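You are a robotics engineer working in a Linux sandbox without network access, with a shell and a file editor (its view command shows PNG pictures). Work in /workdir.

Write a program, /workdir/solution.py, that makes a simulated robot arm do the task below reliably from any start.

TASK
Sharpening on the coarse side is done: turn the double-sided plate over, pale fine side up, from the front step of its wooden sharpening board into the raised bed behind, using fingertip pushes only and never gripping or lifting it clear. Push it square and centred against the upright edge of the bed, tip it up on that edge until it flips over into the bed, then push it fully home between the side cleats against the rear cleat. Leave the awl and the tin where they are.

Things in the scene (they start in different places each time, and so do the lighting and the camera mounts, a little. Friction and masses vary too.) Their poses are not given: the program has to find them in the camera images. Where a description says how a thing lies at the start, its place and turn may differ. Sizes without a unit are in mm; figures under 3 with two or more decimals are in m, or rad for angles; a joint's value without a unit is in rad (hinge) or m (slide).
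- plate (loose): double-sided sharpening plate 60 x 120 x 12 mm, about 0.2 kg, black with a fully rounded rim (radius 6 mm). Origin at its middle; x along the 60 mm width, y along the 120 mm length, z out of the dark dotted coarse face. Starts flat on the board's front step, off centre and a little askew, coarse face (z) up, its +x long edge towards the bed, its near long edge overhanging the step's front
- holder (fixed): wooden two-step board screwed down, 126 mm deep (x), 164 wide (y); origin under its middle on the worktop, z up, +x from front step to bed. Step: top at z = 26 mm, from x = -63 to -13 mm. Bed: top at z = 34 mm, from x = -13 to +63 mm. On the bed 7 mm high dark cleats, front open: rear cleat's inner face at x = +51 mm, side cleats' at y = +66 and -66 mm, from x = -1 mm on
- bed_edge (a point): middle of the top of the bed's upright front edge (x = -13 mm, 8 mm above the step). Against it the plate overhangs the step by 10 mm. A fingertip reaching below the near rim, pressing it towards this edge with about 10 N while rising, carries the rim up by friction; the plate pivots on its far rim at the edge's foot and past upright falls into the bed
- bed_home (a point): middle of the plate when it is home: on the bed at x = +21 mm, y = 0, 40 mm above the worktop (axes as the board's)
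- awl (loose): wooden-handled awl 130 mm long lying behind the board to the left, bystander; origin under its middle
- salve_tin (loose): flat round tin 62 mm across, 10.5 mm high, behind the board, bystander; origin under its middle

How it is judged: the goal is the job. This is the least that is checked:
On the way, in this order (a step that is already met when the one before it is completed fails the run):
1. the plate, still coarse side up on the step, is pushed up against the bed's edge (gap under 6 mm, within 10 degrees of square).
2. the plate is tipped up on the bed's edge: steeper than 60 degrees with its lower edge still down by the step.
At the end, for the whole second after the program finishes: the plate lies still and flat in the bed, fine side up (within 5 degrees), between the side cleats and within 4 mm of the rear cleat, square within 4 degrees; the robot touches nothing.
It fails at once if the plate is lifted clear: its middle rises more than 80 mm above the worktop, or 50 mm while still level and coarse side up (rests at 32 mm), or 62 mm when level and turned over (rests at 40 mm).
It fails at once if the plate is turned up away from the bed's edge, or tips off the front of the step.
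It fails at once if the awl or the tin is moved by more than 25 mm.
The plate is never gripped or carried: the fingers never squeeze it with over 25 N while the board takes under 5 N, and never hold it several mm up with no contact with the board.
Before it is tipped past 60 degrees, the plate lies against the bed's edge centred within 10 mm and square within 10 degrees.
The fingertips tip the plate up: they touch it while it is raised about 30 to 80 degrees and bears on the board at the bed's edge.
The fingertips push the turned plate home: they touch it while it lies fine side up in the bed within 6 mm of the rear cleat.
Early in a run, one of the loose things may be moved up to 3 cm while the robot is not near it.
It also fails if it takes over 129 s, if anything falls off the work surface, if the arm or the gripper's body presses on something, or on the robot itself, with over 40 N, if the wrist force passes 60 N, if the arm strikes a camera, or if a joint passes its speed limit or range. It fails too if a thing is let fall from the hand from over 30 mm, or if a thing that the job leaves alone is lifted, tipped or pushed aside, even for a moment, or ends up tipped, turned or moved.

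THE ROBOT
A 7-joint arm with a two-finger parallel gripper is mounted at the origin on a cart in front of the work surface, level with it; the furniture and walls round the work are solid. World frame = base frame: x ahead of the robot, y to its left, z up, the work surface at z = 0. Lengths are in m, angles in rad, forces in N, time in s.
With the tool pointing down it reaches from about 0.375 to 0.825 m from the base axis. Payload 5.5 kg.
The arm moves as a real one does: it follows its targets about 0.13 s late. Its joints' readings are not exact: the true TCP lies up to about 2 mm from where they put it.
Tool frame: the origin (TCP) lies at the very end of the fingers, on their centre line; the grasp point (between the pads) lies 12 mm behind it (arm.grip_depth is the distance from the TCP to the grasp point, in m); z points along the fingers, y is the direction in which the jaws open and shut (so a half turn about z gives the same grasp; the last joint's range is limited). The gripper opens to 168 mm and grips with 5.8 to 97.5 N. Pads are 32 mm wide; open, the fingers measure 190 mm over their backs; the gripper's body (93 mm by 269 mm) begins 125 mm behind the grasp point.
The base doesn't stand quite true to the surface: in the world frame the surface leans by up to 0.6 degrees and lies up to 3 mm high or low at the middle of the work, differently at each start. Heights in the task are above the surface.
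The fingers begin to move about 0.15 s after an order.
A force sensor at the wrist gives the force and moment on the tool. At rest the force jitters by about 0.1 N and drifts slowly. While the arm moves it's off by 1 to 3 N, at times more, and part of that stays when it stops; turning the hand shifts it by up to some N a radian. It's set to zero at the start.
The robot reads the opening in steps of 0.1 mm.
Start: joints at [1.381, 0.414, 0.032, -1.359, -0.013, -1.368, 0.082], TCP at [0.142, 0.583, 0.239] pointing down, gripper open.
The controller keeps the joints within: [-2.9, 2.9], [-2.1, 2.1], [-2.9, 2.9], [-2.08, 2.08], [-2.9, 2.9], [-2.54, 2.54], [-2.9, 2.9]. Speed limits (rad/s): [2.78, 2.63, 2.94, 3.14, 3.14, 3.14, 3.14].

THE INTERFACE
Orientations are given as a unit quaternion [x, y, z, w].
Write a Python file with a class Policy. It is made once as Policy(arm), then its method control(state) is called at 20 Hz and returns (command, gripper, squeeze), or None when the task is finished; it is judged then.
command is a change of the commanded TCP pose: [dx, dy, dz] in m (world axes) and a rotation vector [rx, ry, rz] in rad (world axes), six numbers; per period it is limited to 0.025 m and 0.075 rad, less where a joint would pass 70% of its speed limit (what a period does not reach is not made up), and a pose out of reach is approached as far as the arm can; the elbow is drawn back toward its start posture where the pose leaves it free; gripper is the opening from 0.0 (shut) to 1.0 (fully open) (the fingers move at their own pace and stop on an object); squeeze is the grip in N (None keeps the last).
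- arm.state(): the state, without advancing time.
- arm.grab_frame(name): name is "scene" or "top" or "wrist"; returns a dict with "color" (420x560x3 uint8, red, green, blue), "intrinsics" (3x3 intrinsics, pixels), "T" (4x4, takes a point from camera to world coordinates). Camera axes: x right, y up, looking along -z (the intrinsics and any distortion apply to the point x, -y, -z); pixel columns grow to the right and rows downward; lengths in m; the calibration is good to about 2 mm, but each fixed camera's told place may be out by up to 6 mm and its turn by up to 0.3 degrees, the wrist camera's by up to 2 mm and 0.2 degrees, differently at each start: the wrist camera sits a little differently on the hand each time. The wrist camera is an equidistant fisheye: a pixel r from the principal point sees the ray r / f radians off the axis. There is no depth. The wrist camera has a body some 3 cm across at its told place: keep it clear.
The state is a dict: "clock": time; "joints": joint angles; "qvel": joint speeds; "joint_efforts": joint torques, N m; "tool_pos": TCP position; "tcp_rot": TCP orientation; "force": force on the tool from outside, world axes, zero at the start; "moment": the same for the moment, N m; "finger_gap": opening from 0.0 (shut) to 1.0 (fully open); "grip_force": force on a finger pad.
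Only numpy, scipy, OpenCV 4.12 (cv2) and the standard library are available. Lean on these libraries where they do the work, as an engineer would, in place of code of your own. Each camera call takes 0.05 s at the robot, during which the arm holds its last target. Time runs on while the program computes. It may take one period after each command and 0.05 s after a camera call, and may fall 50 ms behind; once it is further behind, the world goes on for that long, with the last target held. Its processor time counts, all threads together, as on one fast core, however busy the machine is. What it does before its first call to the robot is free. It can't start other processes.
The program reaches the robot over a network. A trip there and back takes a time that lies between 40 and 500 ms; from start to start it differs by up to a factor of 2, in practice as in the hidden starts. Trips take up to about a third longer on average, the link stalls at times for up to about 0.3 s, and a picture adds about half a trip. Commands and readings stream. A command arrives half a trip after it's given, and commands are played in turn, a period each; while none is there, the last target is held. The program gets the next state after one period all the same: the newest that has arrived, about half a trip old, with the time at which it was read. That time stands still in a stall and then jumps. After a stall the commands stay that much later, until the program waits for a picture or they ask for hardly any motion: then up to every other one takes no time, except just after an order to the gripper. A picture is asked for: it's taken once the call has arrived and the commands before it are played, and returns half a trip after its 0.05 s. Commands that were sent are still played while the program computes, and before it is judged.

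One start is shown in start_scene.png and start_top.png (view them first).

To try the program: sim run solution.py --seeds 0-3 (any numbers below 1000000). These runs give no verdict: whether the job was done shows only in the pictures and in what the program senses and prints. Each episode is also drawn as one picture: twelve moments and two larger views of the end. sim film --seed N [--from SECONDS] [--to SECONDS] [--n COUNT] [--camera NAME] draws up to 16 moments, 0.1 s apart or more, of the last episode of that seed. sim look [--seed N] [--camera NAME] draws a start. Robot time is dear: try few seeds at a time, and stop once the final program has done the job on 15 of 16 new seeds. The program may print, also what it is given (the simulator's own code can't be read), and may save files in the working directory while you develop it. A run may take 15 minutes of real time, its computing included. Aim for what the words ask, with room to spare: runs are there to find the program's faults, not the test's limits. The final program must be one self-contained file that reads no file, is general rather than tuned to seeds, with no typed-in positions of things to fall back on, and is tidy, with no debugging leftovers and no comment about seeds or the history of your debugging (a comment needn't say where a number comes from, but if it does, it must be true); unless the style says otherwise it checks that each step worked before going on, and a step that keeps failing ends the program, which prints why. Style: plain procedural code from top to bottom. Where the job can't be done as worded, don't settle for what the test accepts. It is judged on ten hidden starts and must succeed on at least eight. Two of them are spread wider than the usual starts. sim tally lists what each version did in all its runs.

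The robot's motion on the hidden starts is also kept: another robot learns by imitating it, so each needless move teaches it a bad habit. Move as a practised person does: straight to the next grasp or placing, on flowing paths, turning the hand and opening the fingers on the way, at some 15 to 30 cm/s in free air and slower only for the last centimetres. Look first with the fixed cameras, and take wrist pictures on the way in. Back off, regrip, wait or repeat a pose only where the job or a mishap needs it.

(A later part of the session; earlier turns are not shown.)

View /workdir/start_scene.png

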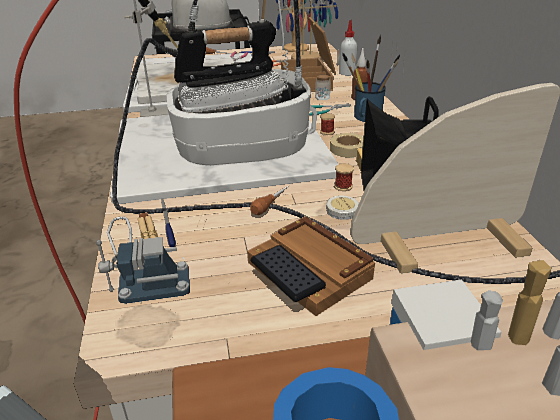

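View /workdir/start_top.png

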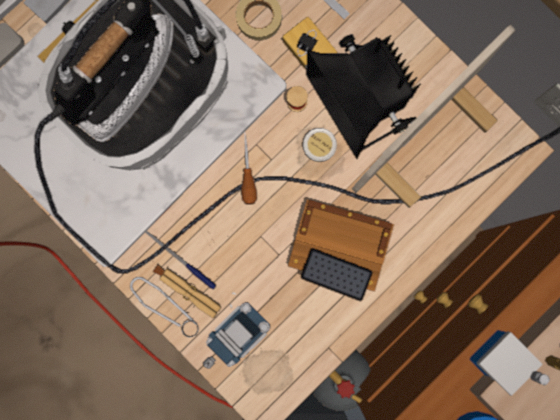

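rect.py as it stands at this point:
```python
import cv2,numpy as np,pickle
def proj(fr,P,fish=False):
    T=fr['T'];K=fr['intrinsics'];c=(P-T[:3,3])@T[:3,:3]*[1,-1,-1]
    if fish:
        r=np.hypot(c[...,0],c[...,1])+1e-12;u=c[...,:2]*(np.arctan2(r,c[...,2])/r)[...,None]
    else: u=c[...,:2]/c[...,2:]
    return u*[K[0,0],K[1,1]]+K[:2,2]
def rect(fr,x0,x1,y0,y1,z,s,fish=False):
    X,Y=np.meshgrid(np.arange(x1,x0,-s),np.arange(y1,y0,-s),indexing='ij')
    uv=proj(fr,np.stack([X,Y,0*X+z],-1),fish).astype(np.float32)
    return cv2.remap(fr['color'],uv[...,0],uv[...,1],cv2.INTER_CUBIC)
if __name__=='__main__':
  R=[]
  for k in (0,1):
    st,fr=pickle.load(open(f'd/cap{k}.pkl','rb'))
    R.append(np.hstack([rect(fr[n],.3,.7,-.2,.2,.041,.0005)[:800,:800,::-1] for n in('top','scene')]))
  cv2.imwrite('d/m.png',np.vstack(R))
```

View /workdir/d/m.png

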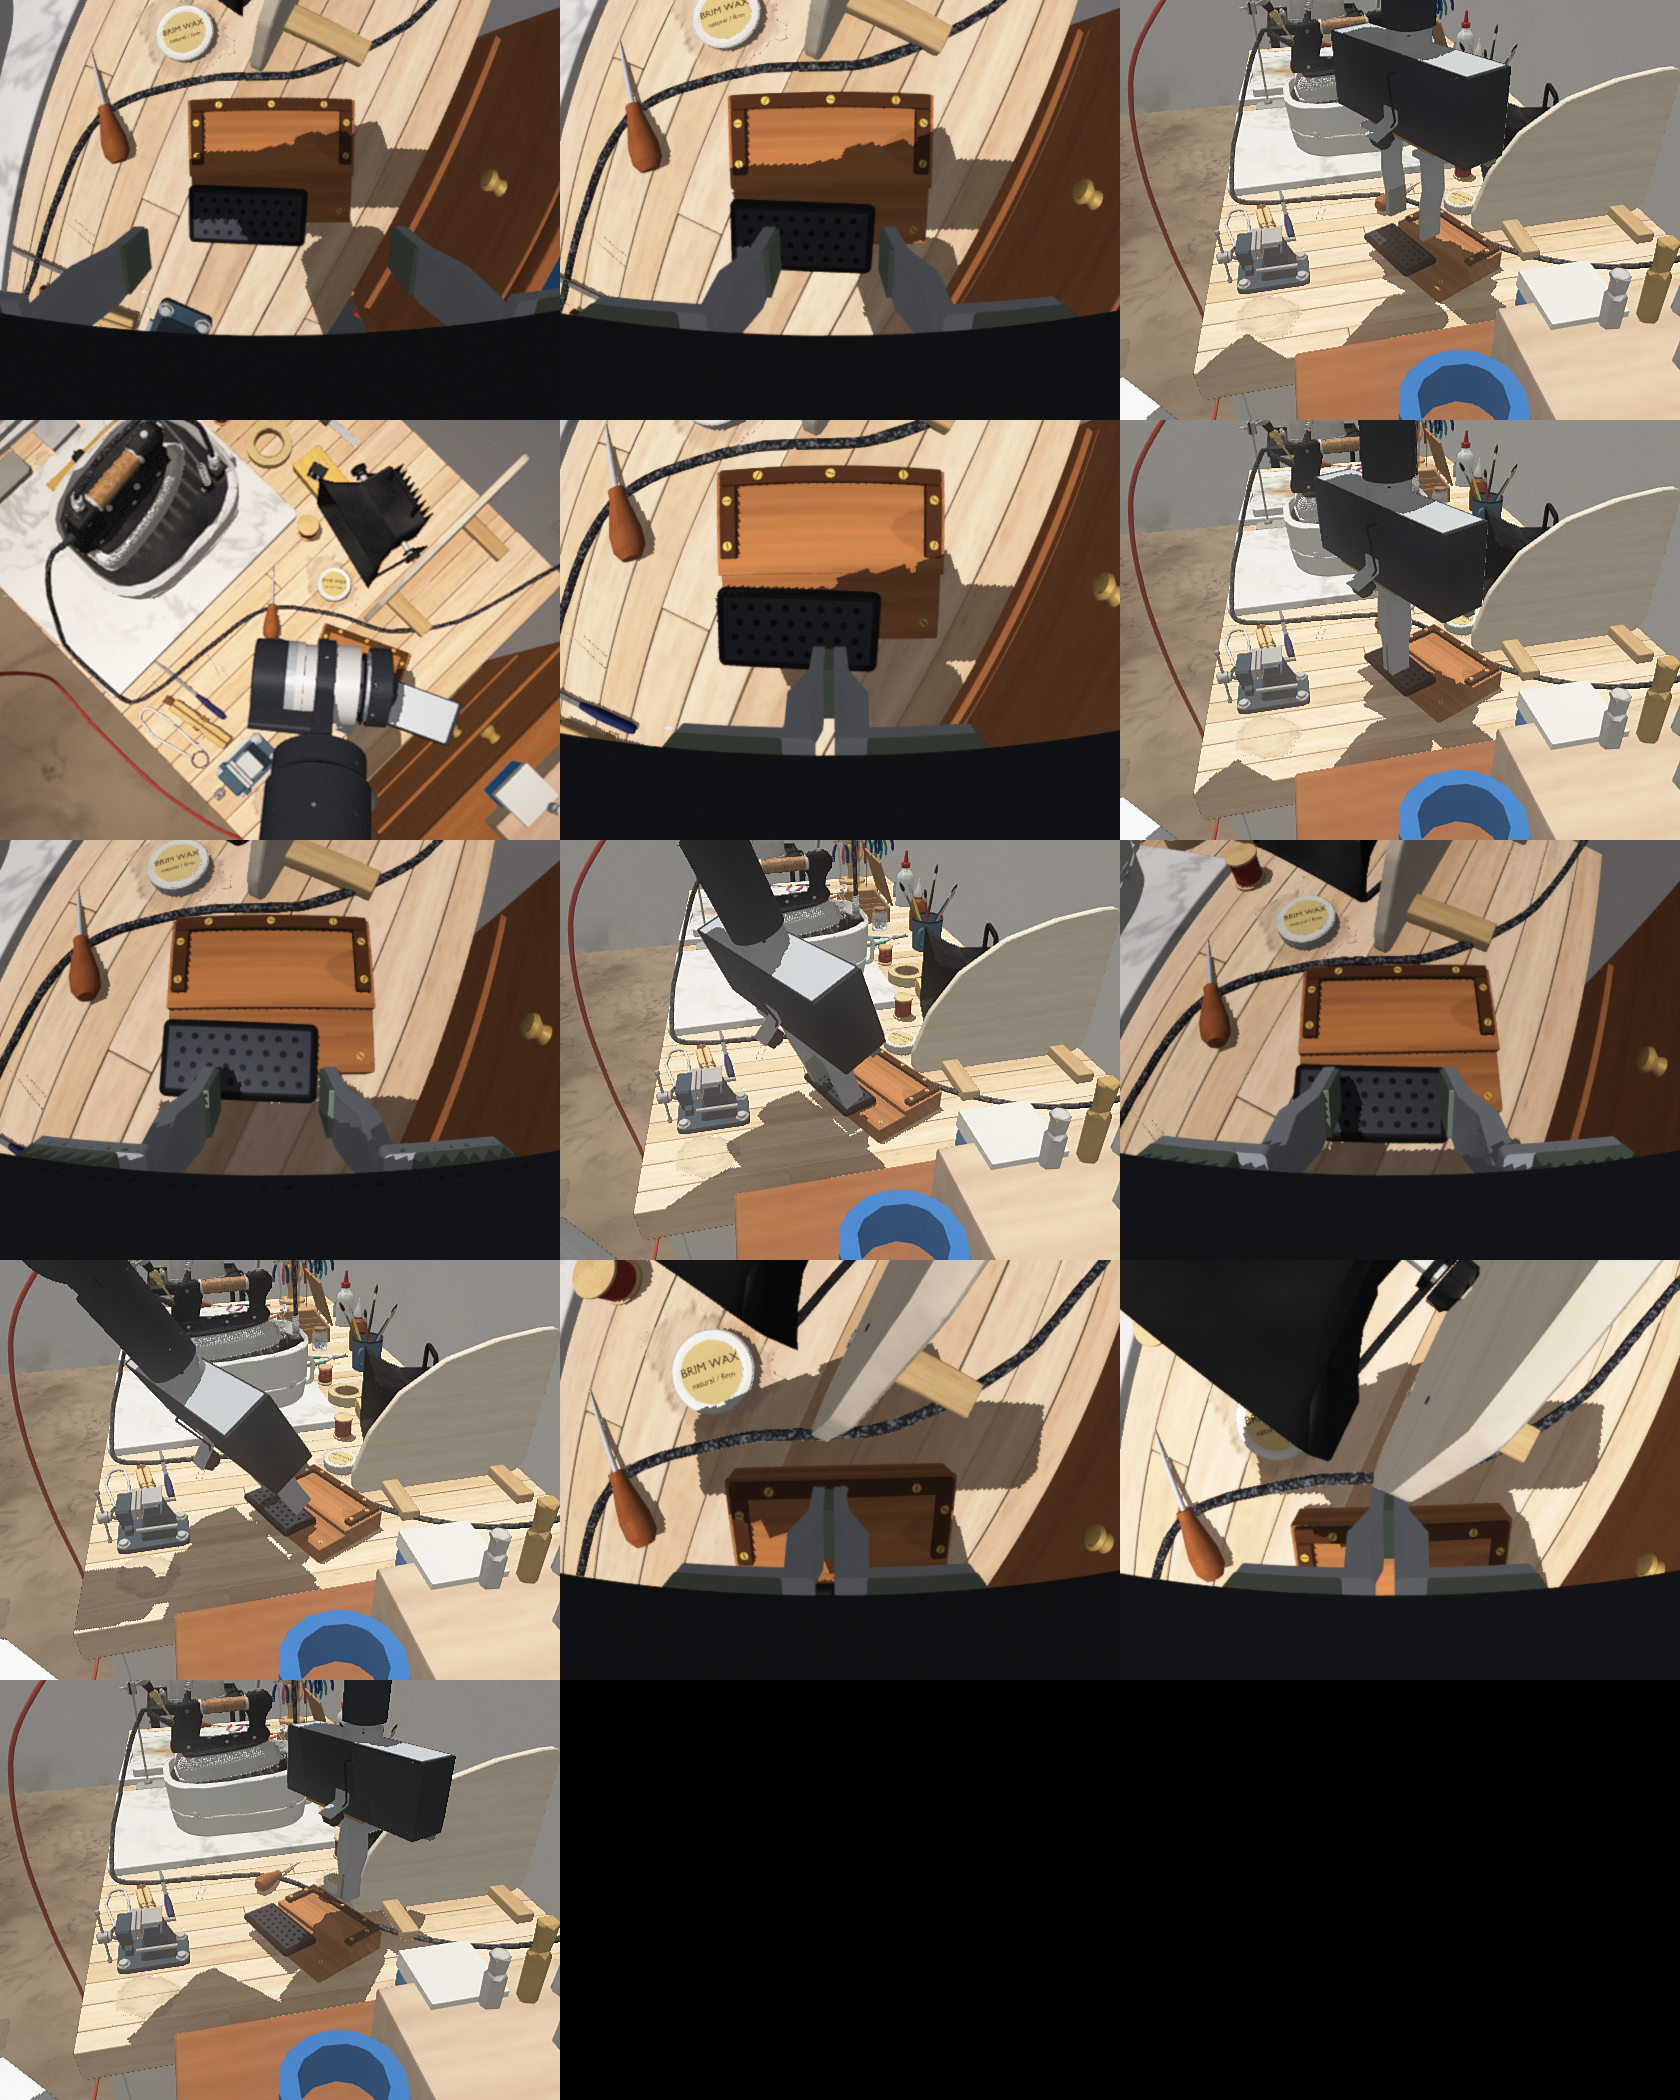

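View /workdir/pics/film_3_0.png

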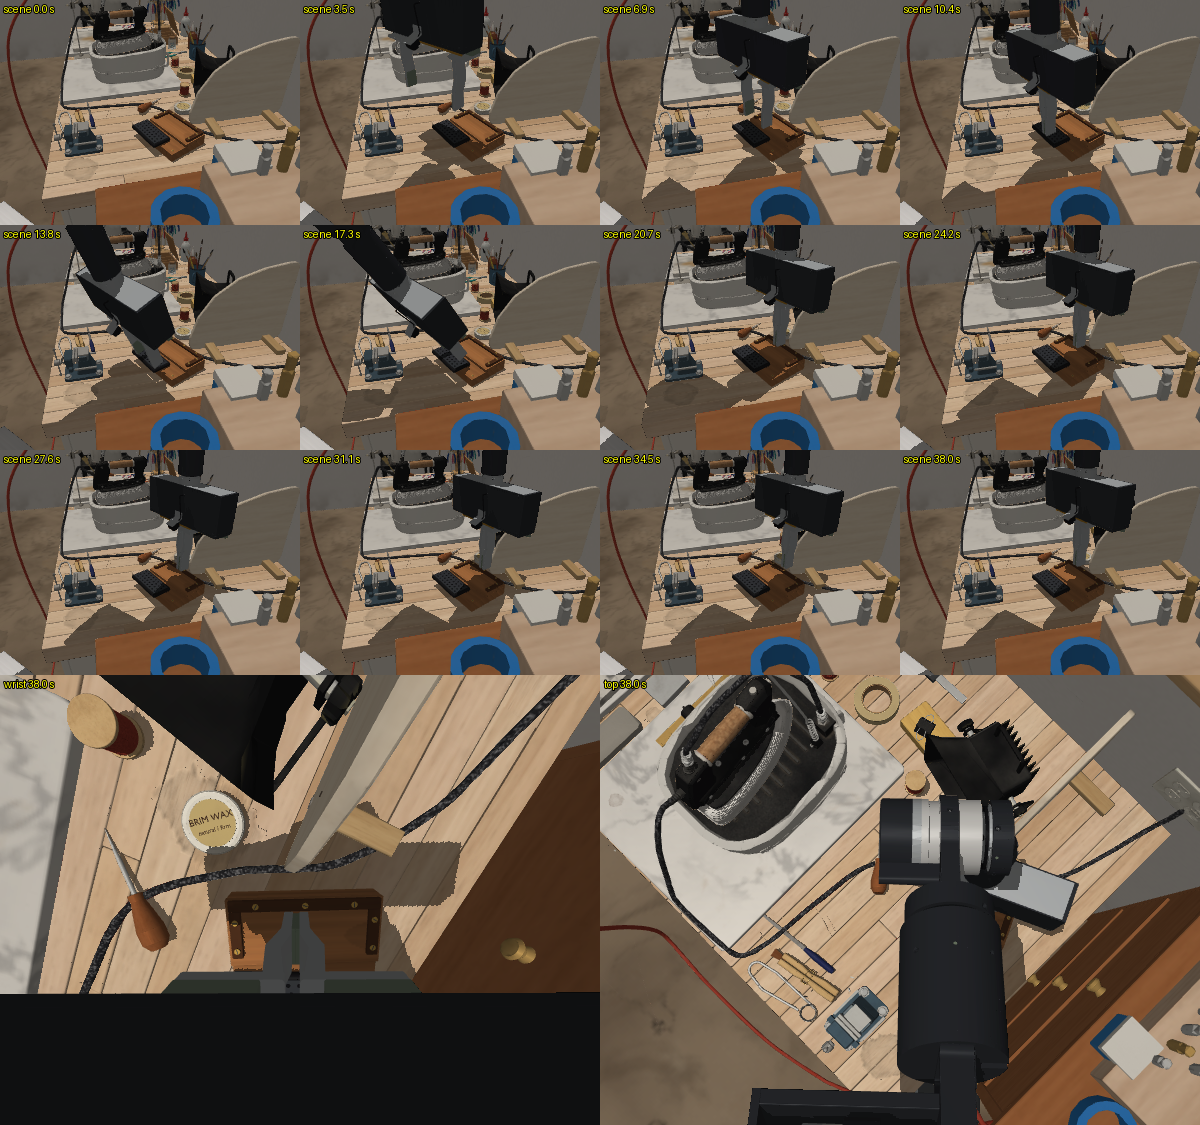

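```bash
cd /workdir; cat > an2.py <<'E'
import pickle,numpy as np,cv2
from rect import *
from scipy.spatial.transform import Rotation as R
log,pics=pickle.load(open('d/probe.pkl','rb'))
a=[pickle.load(open(f'd/cap{k}.pkl','rb'))[1]['wrist']['color'] for k in (0,1)]+[cv2.imread('pics/look_10.png')[...,::-1],pics[0][1]['color']]
up=lambda x,f:cv2.resize(np.ascontiguousarray(x[...,::-1]),None,fx=f,fy=f,interpolation=cv2.INTER_NEAREST)
r1=np.hstack([up(x[215:305,110:160],8) for x in a]); r2=np.hstack([up(x[215:305,380:430],8) for x in a])
cv2.imwrite('d/m.png',np.vstack([r1,r2]))
g=lambda x:(255*(x/255.)**.6).astype(np.uint8)
cv2.imwrite('d/m2.png',np.hstack([up(g(pics[1][1]['color'][80:300,150:390]),4),up(pics[2][1]['color'][100:320,220:350],4),up(pics[5][1]['color'][100:320,230:320],4)]))
im=pics[1][1]['color']
for r in range(160,285,3): print(r,im[r,280],im[r,190])
E
python3 an2.py
```

View /workdir/d/m.png

View /workdir/d/m2.png

```text
160 [83 52 30] [197 125  71]
163 [86 53 30] [199 126  71]
166 [85 53 31] [95 59 34]
169 [84 52 32] [82 51 30]
172 [86 54 32] [84 52 31]
175 [85 53 32] [85 52 32]
178 [83 52 31] [85 52 31]
181 [78 49 28] [84 53 31]
184 [72 45 27] [81 50 30]
187 [73 45 26] [81 49 29]
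190 [71 44 27] [75 47 28]
193 [68 44 27] [72 44 27]
196 [72 45 27] [74 46 27]
199 [71 44 26] [50 32 21]
202 [59 38 22] [10 10 11]
205 [ 8  8 11] [13 12 14]
208 [11 11 13] [13 14 16]
211 [14 13 14] [22 22 26]
214 [23 25 27] [22 23 26]
217 [22 23 26] [22 23 28]
220 [13 14 16] [22 24 27]
223 [20 21 24] [22 24 27]
226 [22 23 26] [21 22 25]
229 [22 23 27] [ 9  9 11]
232 [14 14 17] [ 8  8 11]
235 [10 10 11] [22 22 25]
238 [22 24 26] [21 24 26]
241 [23 24 27] [22 24 26]
244 [23 24 28] [22 23 26]
247 [22 22 26] [57 59 63]
250 [22 22 25] [70 73 77]
253 [22 22 26] [68 71 75]
256 [20 22 25] [69 72 76]
259 [8 8 7] [69 71 75]
262 [12 13 15] [68 71 75]
265 [21 23 25] [67 69 72]
268 [14 13 16] [67 69 72]
271 [21 20 19] [67 68 72]
274 [240 225 195] [68 69 73]
277 [240 223 192] [67 68 72]
280 [240 222 192] [69 69 73]
283 [239 220 190] [68 70 73]
```

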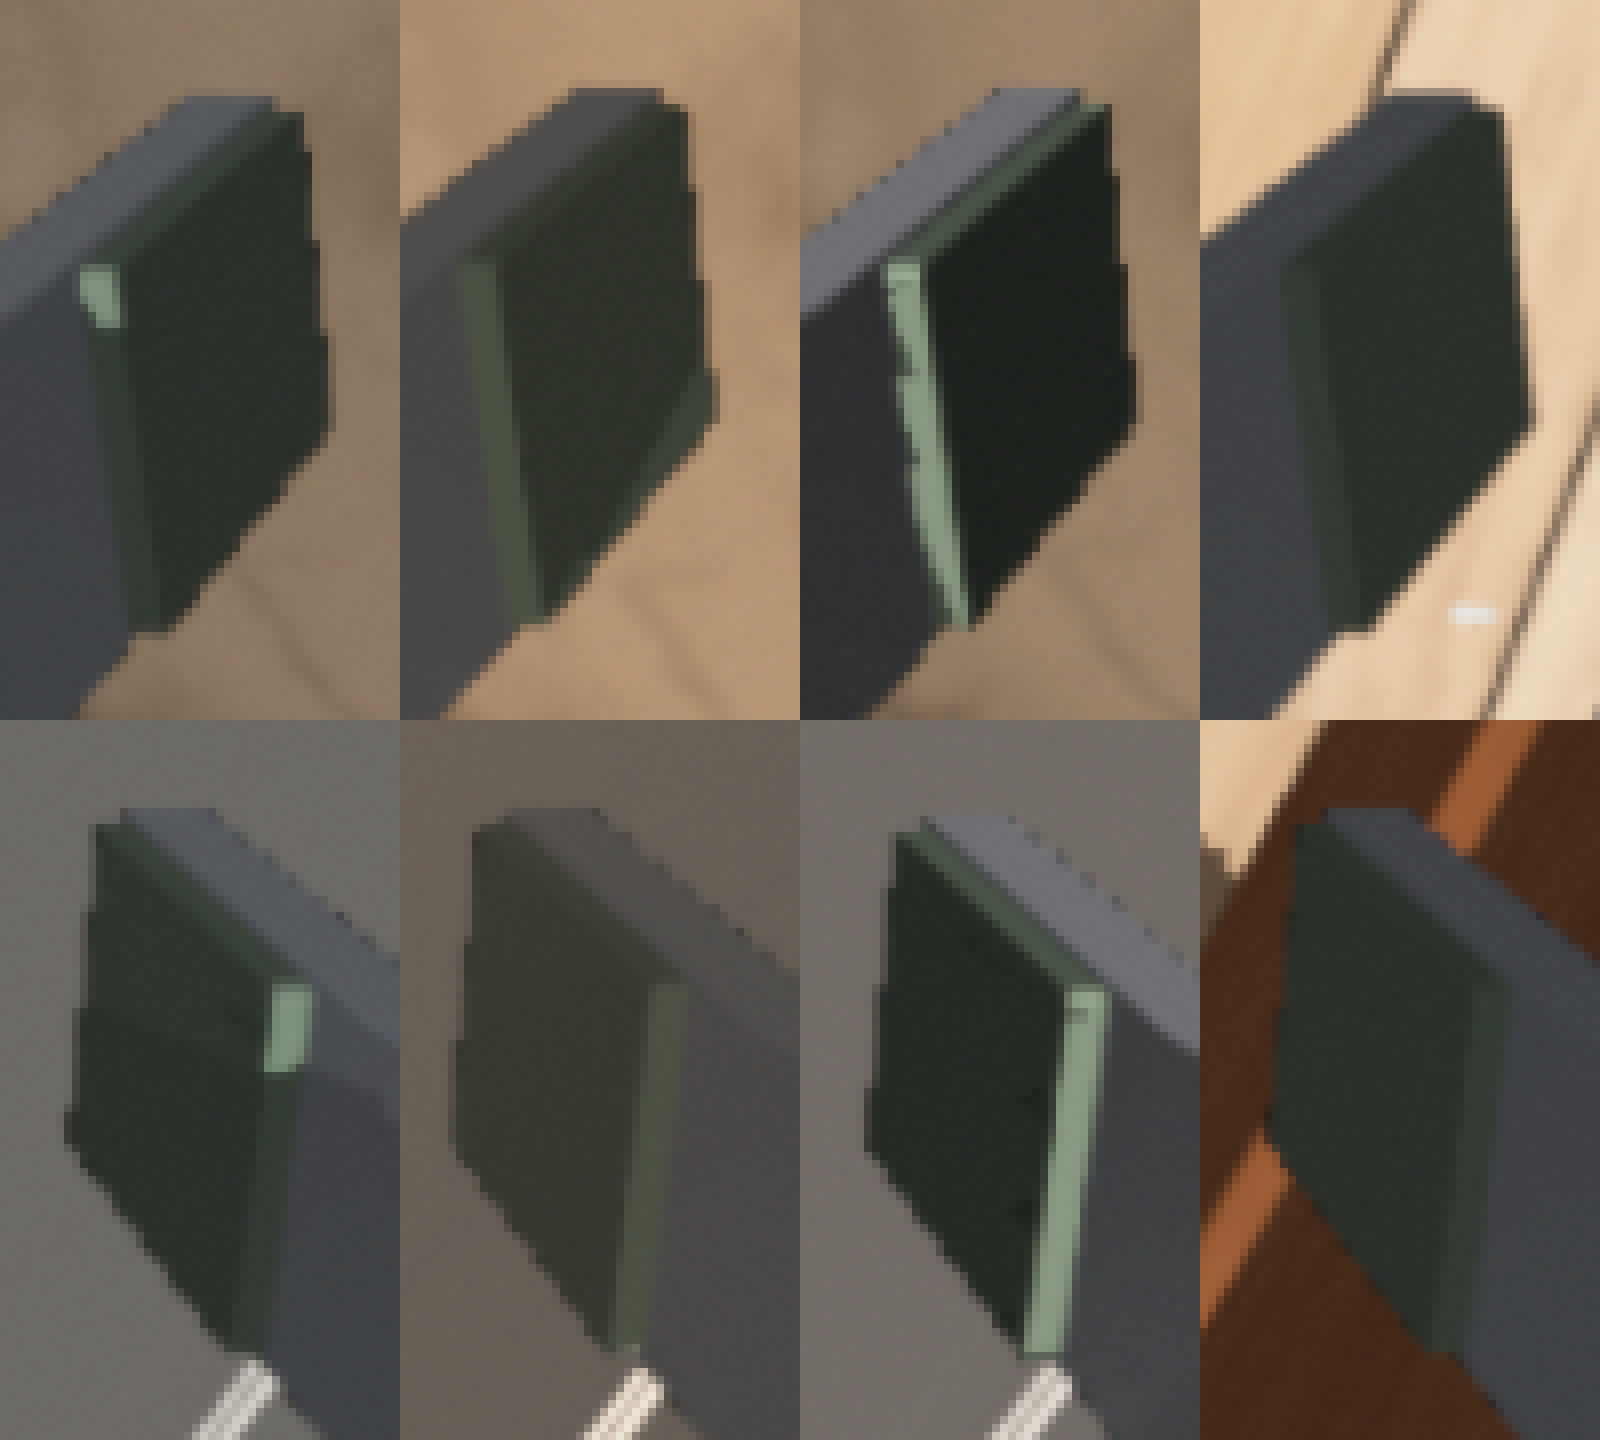

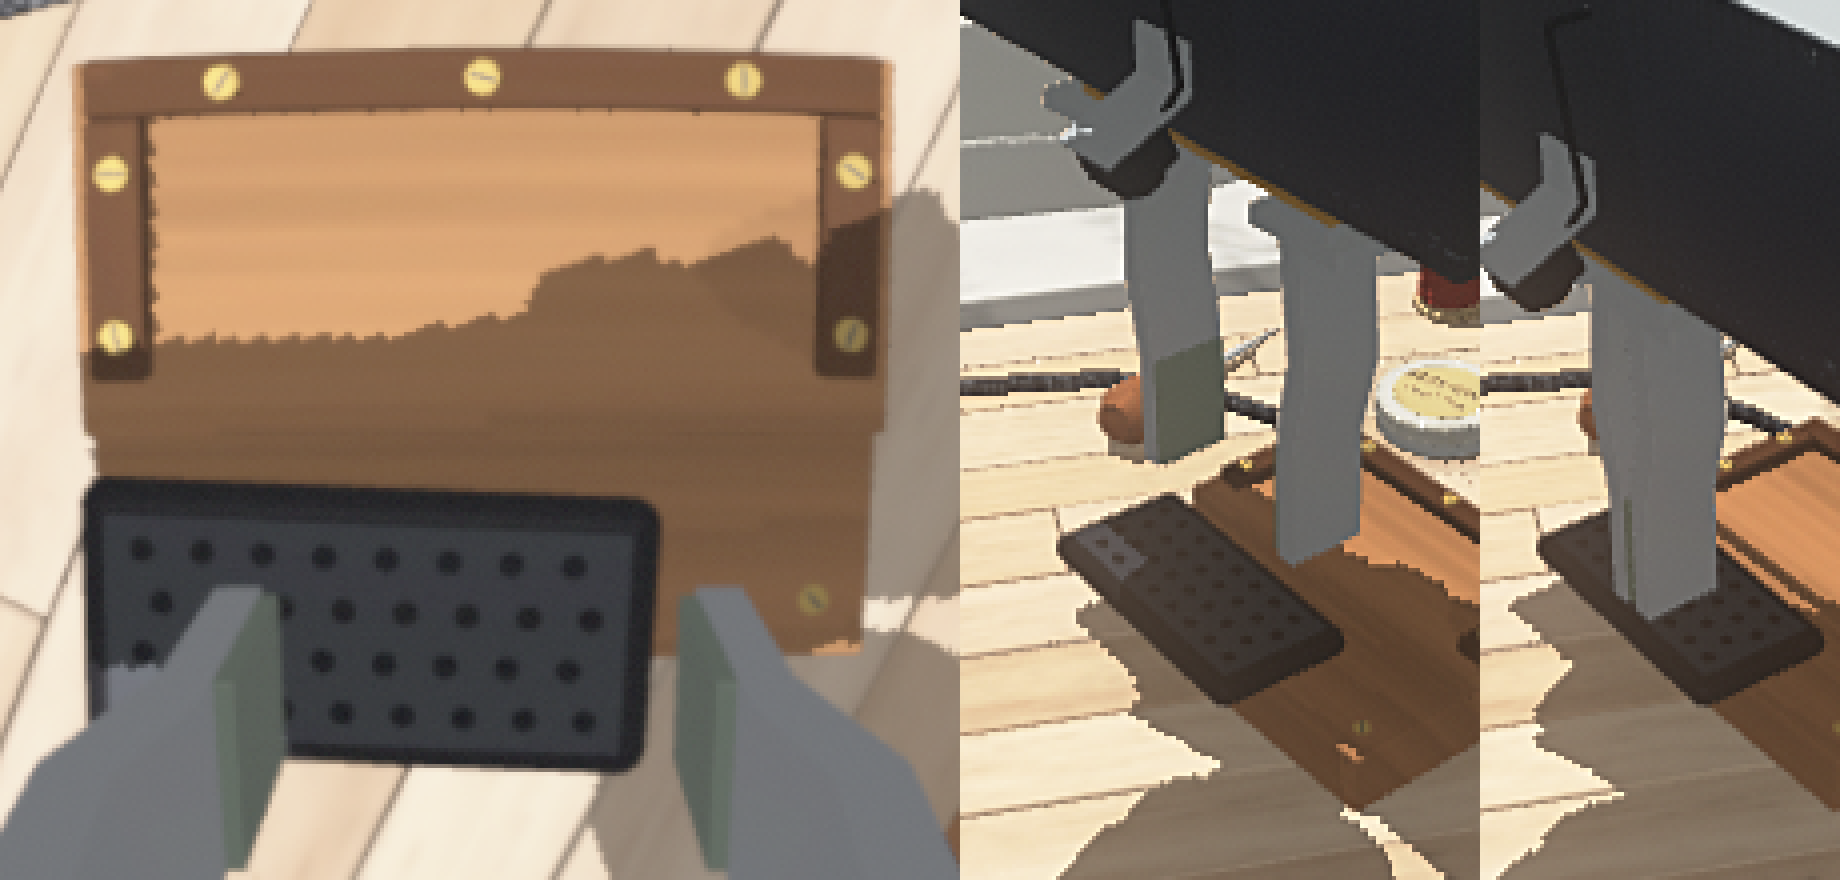

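```bash
cd /workdir; cat > kin.py <<'E'
import pickle,numpy as np
from scipy.spatial.transform import Rotation as R
from scipy.optimize import least_squares
log,pics=pickle.load(open('d/probe.pkl','rb'))
Q=np.array([s['joints'] for s,_ in log]);P=np.array([s['tool_pos'] for s,_ in log])
def fk(q,a):
    r=R.identity(len(q));p=np.zeros((len(q),3))
    for i,(ax,sg) in enumerate(zip('zyzyzyz',[1,1,1,-1,1,-1,1])):
        r=r*R.from_euler(ax,(sg*q[:,i])[:,None])
        if i==0:p+=r.apply([0,0,a[0]])
        if i==2:p+=r.apply([a[4],0,a[1]])
        if i==3:p+=r.apply([a[5],0,a[2]])
        if i==5:p+=r.apply([a[6],0,a[3]])
    return p,r
s=least_squares(lambda a:(fk(Q,a)[0]-P).ravel(),[.36,.42,.4,.4,0,0,0]);print(s.x,np.abs(s.fun).max())
a=s.x
for z in(.016,.03,.05):
  for r in (.38,.40,.42,.45,.48):
    t=least_squares(lambda v:fk(np.array([[0,v[0],0,v[1],0,-(np.pi-v[0]+v[1]),0]]),a)[0][0,[0,2]]-[r,z],[.4,-1.8]);print(z,r,t.x.round(2))
for n,f,st in pics[:1]:
    from rect import proj
    r=R.from_quat(st['tcp_rot']);print(proj(f,st['tool_pos']+r.apply([[.016,.084,0],[-.016,.084,0],[.016,-.084,0],[-.016,-.084,0],[.017,.095,0],[.017,-.095,0]]),True))
E
python3 kin.py
cat > ba.py <<'E'
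import pickle,numpy as np,cv2
from rect import *
from scipy.spatial.transform import Rotation as R
from scipy.optimize import least_squares
np.set_printoptions(precision=2,suppress=True,linewidth=200)
log,pics=pickle.load(open('d/probe.pkl','rb'))
O=np.array([.561,-.057,0]);B=R.from_euler('z',-19.8,degrees=True)
S=np.array([[57,50,44],[57,0,44],[57,-50,44],[39,72,44],[7,72,44],[39,-72,44],[7,-72,44]])/1e3
W=[f for n,f,s in pics if n=='wrist'][:5];obs=[]
for f in W:
    im=f['color'].astype(np.float32);g=np.log(im[...,1]+8);d=cv2.GaussianBlur(g,(0,0),2.5)-cv2.GaussianBlur(g,(0,0),4)
    o=[]
    for u,v in proj(f,O+B.apply(S),True).round().astype(int):
        w=d[v-5:v+6,u-5:u+6];j,i=np.unravel_index(w.argmax(),w.shape);u+=i-5;v+=j-5
        o.append([u+.5*(d[v,u-1]-d[v,u+1])/(d[v,u-1]-2*d[v,u]+d[v,u+1]),v+.5*(d[v-1,u]-d[v+1,u])/(d[v-1,u]-2*d[v,u]+d[v+1,u])])
    obs.append(o)
    s=least_squares(lambda a:(proj(f,O+a[:3]+(R.from_euler('z',a[3])*B).apply(S),True)-o).ravel(),np.zeros(4));print(s.x*1e3,s.fun.std())
s=least_squares(lambda a:np.ravel([proj(f,O+B.apply(a.reshape(7,3)),True)-o for f,o in zip(W,obs)]),S.ravel());print(s.x.reshape(7,3)*1e3,s.fun.std())
E
python3 ba.py
```

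```text
[ 0.22634624  0.43236662  0.38807591  0.25469416  0.00198972  0.0573749
 -0.04408305] 0.05493897435244427
0.016 0.38 [ 0.39 -2.16]
0.016 0.4 [ 0.42 -2.1 ]
0.016 0.42 [ 0.45 -2.05]
0.016 0.45 [ 0.49 -1.97]
0.016 0.48 [ 0.53 -1.88]
0.03 0.38 [ 0.35 -2.15]
0.03 0.4 [ 0.38 -2.1 ]
0.03 0.42 [ 0.41 -2.05]
0.03 0.45 [ 0.46 -1.96]
0.03 0.48 [ 0.5  -1.88]
0.05 0.38 [ 0.3  -2.14]
0.05 0.4 [ 0.33 -2.09]
0.05 0.42 [ 0.36 -2.04]
0.05 0.45 [ 0.41 -1.95]
0.05 0.48 [ 0.46 -1.87]
[[392.13620981 223.76093235]
 [388.16107106 267.26338621]
 [147.36242923 223.99291168]
 [151.70515434 267.26796478]
 [407.07041981 222.21493308]
 [132.67074779 222.48549302]]
[-60.96  24.96 -97.88 -29.01] 84.32997417489604
[-1.79  2.45 12.99 11.84] 9.062130354141448
[ -16.3   -31.84   16.93 -154.44] 97.01706646106658
[  6.26   3.84 -16.37  30.23] 15.294707572186548
[ -1.22   3.32  -3.03 -12.31] 8.486848840790598
[[ 58.1   52.54  51.08]
 [  3.23 -42.79 186.55]
 [ 54.49 -37.04  52.33]
 [ 34.    74.54  30.28]
 [  1.02  72.83  37.78]
 [ 34.23 -74.85  26.84]
 [  1.25 -72.97  34.96]] 54.062457834844615
```

```bash
cd /workdir; sed -i 's/g=np.log(im\[...,1\]+8)/g=np.log(im+10)@np.float32([-1,2,-1])/' ba.py; python3 ba.py
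cat > kin.py <<'E'
import pickle,numpy as np
from scipy.spatial.transform import Rotation as R
from scipy.optimize import least_squares
np.set_printoptions(precision=3,suppress=True,linewidth=200)
log,pics=pickle.load(open('d/probe.pkl','rb'))
Q=np.array([s['joints'] for s,_ in log]);P=np.array([s['tool_pos'] for s,_ in log]);RR=R.from_quat([s['tcp_rot'] for s,_ in log])
import itertools
def fk(q,a,sg):
    r=R.identity(len(q));p=np.zeros((len(q),3))
    for i,ax in enumerate('zyzyzyz'):
        r=r*R.from_euler(ax,(sg[i]*q[:,i])[:,None]); p+=r.apply(a[3*i:3*i+3])
    return p,r
best=min((((d:=fk(Q,np.zeros(21),sg)[1].inv()*RR)*d[0].inv()).magnitude().max(),sg) for sg in itertools.product([1,-1],repeat=7));print(best);sg=best[1]
s=least_squares(lambda a:np.r_[(fk(Q,a,sg)[0]-P).ravel(),1e-4*a],np.zeros(21));print(s.x.reshape(7,3),np.abs(s.fun).max())
a=s.x
for z in(.016,.03,.05):
  for r in (.38,.40,.42,.45,.48):
    t=least_squares(lambda v:fk(np.array([[0,v[0],0,v[1],0,-(np.pi-v[0]+v[1]),0]]),a,sg)[0][0,[0,2]]-[r,z],[.4,-1.8]);print(z,r,t.x.round(2))
E
python3 kin.py
```

```text
[-6.32  2.53 -3.09  0.51] 0.8773512100908851
[-10.39   6.42 -10.1  -65.56] 11.20688920399042
[ 417.54  -82.58 1948.95 -392.6 ] 3572.219495545734
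[-0.74  0.7  18.67 -7.49] 26.350891542284934
[  -1.05    6.41   13.2  -113.97] 18.99233920823149
[[  59.56   49.23   51.93]
 [  55.95   -0.12   53.04]
 [ 190.24   -3.39 1006.69]
 [  33.98   71.92   42.3 ]
 [   2.16   71.67   43.03]
 [  33.73  -71.68   42.04]
 [   2.07  -71.36   42.8 ]] 1596.8484027212212
(np.float64(9.670611040687929e-16), (1, 1, 1, -1, 1, -1, 1))
[[-0.     0.05   0.335]
 [-0.     0.05   0.236]
 [ 0.    -0.041  0.236]
 [-0.    -0.041  0.207]
 [ 0.    -0.03   0.207]
 [-0.    -0.03   0.222]
 [-0.    -0.     0.222]] 3.349799919345721e-05
0.016 0.38 [ 0.28 -2.21]
0.016 0.4 [ 0.31 -2.16]
0.016 0.42 [ 0.34 -2.11]
0.016 0.45 [ 0.39 -2.04]
0.016 0.48 [ 0.43 -1.96]
0.03 0.38 [ 0.25 -2.2 ]
0.03 0.4 [ 0.28 -2.15]
0.03 0.42 [ 0.31 -2.1 ]
0.03 0.45 [ 0.36 -2.03]
0.03 0.48 [ 0.41 -1.95]
0.05 0.38 [ 0.21 -2.18]
0.05 0.4 [ 0.24 -2.13]
0.05 0.42 [ 0.28 -2.09]
0.05 0.45 [ 0.33 -2.01]
0.05 0.48 [ 0.38 -1.93]
```

```bash
cd /workdir; sed -i 's/O=np.array(\[.561,-.057,0\])/O=np.array([.5555,-.055,0])/; s/,44\]/,42]/g' ba.py; python3 ba.py
```

```text
[-0.24  0.3  -0.01 -0.2 ] 0.3795390879273978
[ 0.    0.02 -0.43  0.72] 0.4467794528136903
[ 0.23 -0.27 -1.23  0.3 ] 0.549123030368297
[ 0.44  0.31 -2.34 -2.22] 0.45942348843551795
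[ 0.92  0.4  -3.39 -4.12] 0.4043784325002901
[[ 56.56  50.31  40.31]
 [ 56.57   0.04  39.64]
 [ 56.8  -50.18  38.98]
 [ 39.43  72.32  40.84]
 [  7.43  72.23  40.97]
 [ 39.54 -72.21  39.45]
 [  7.47 -72.    40.25]] 0.36936330223720293
```

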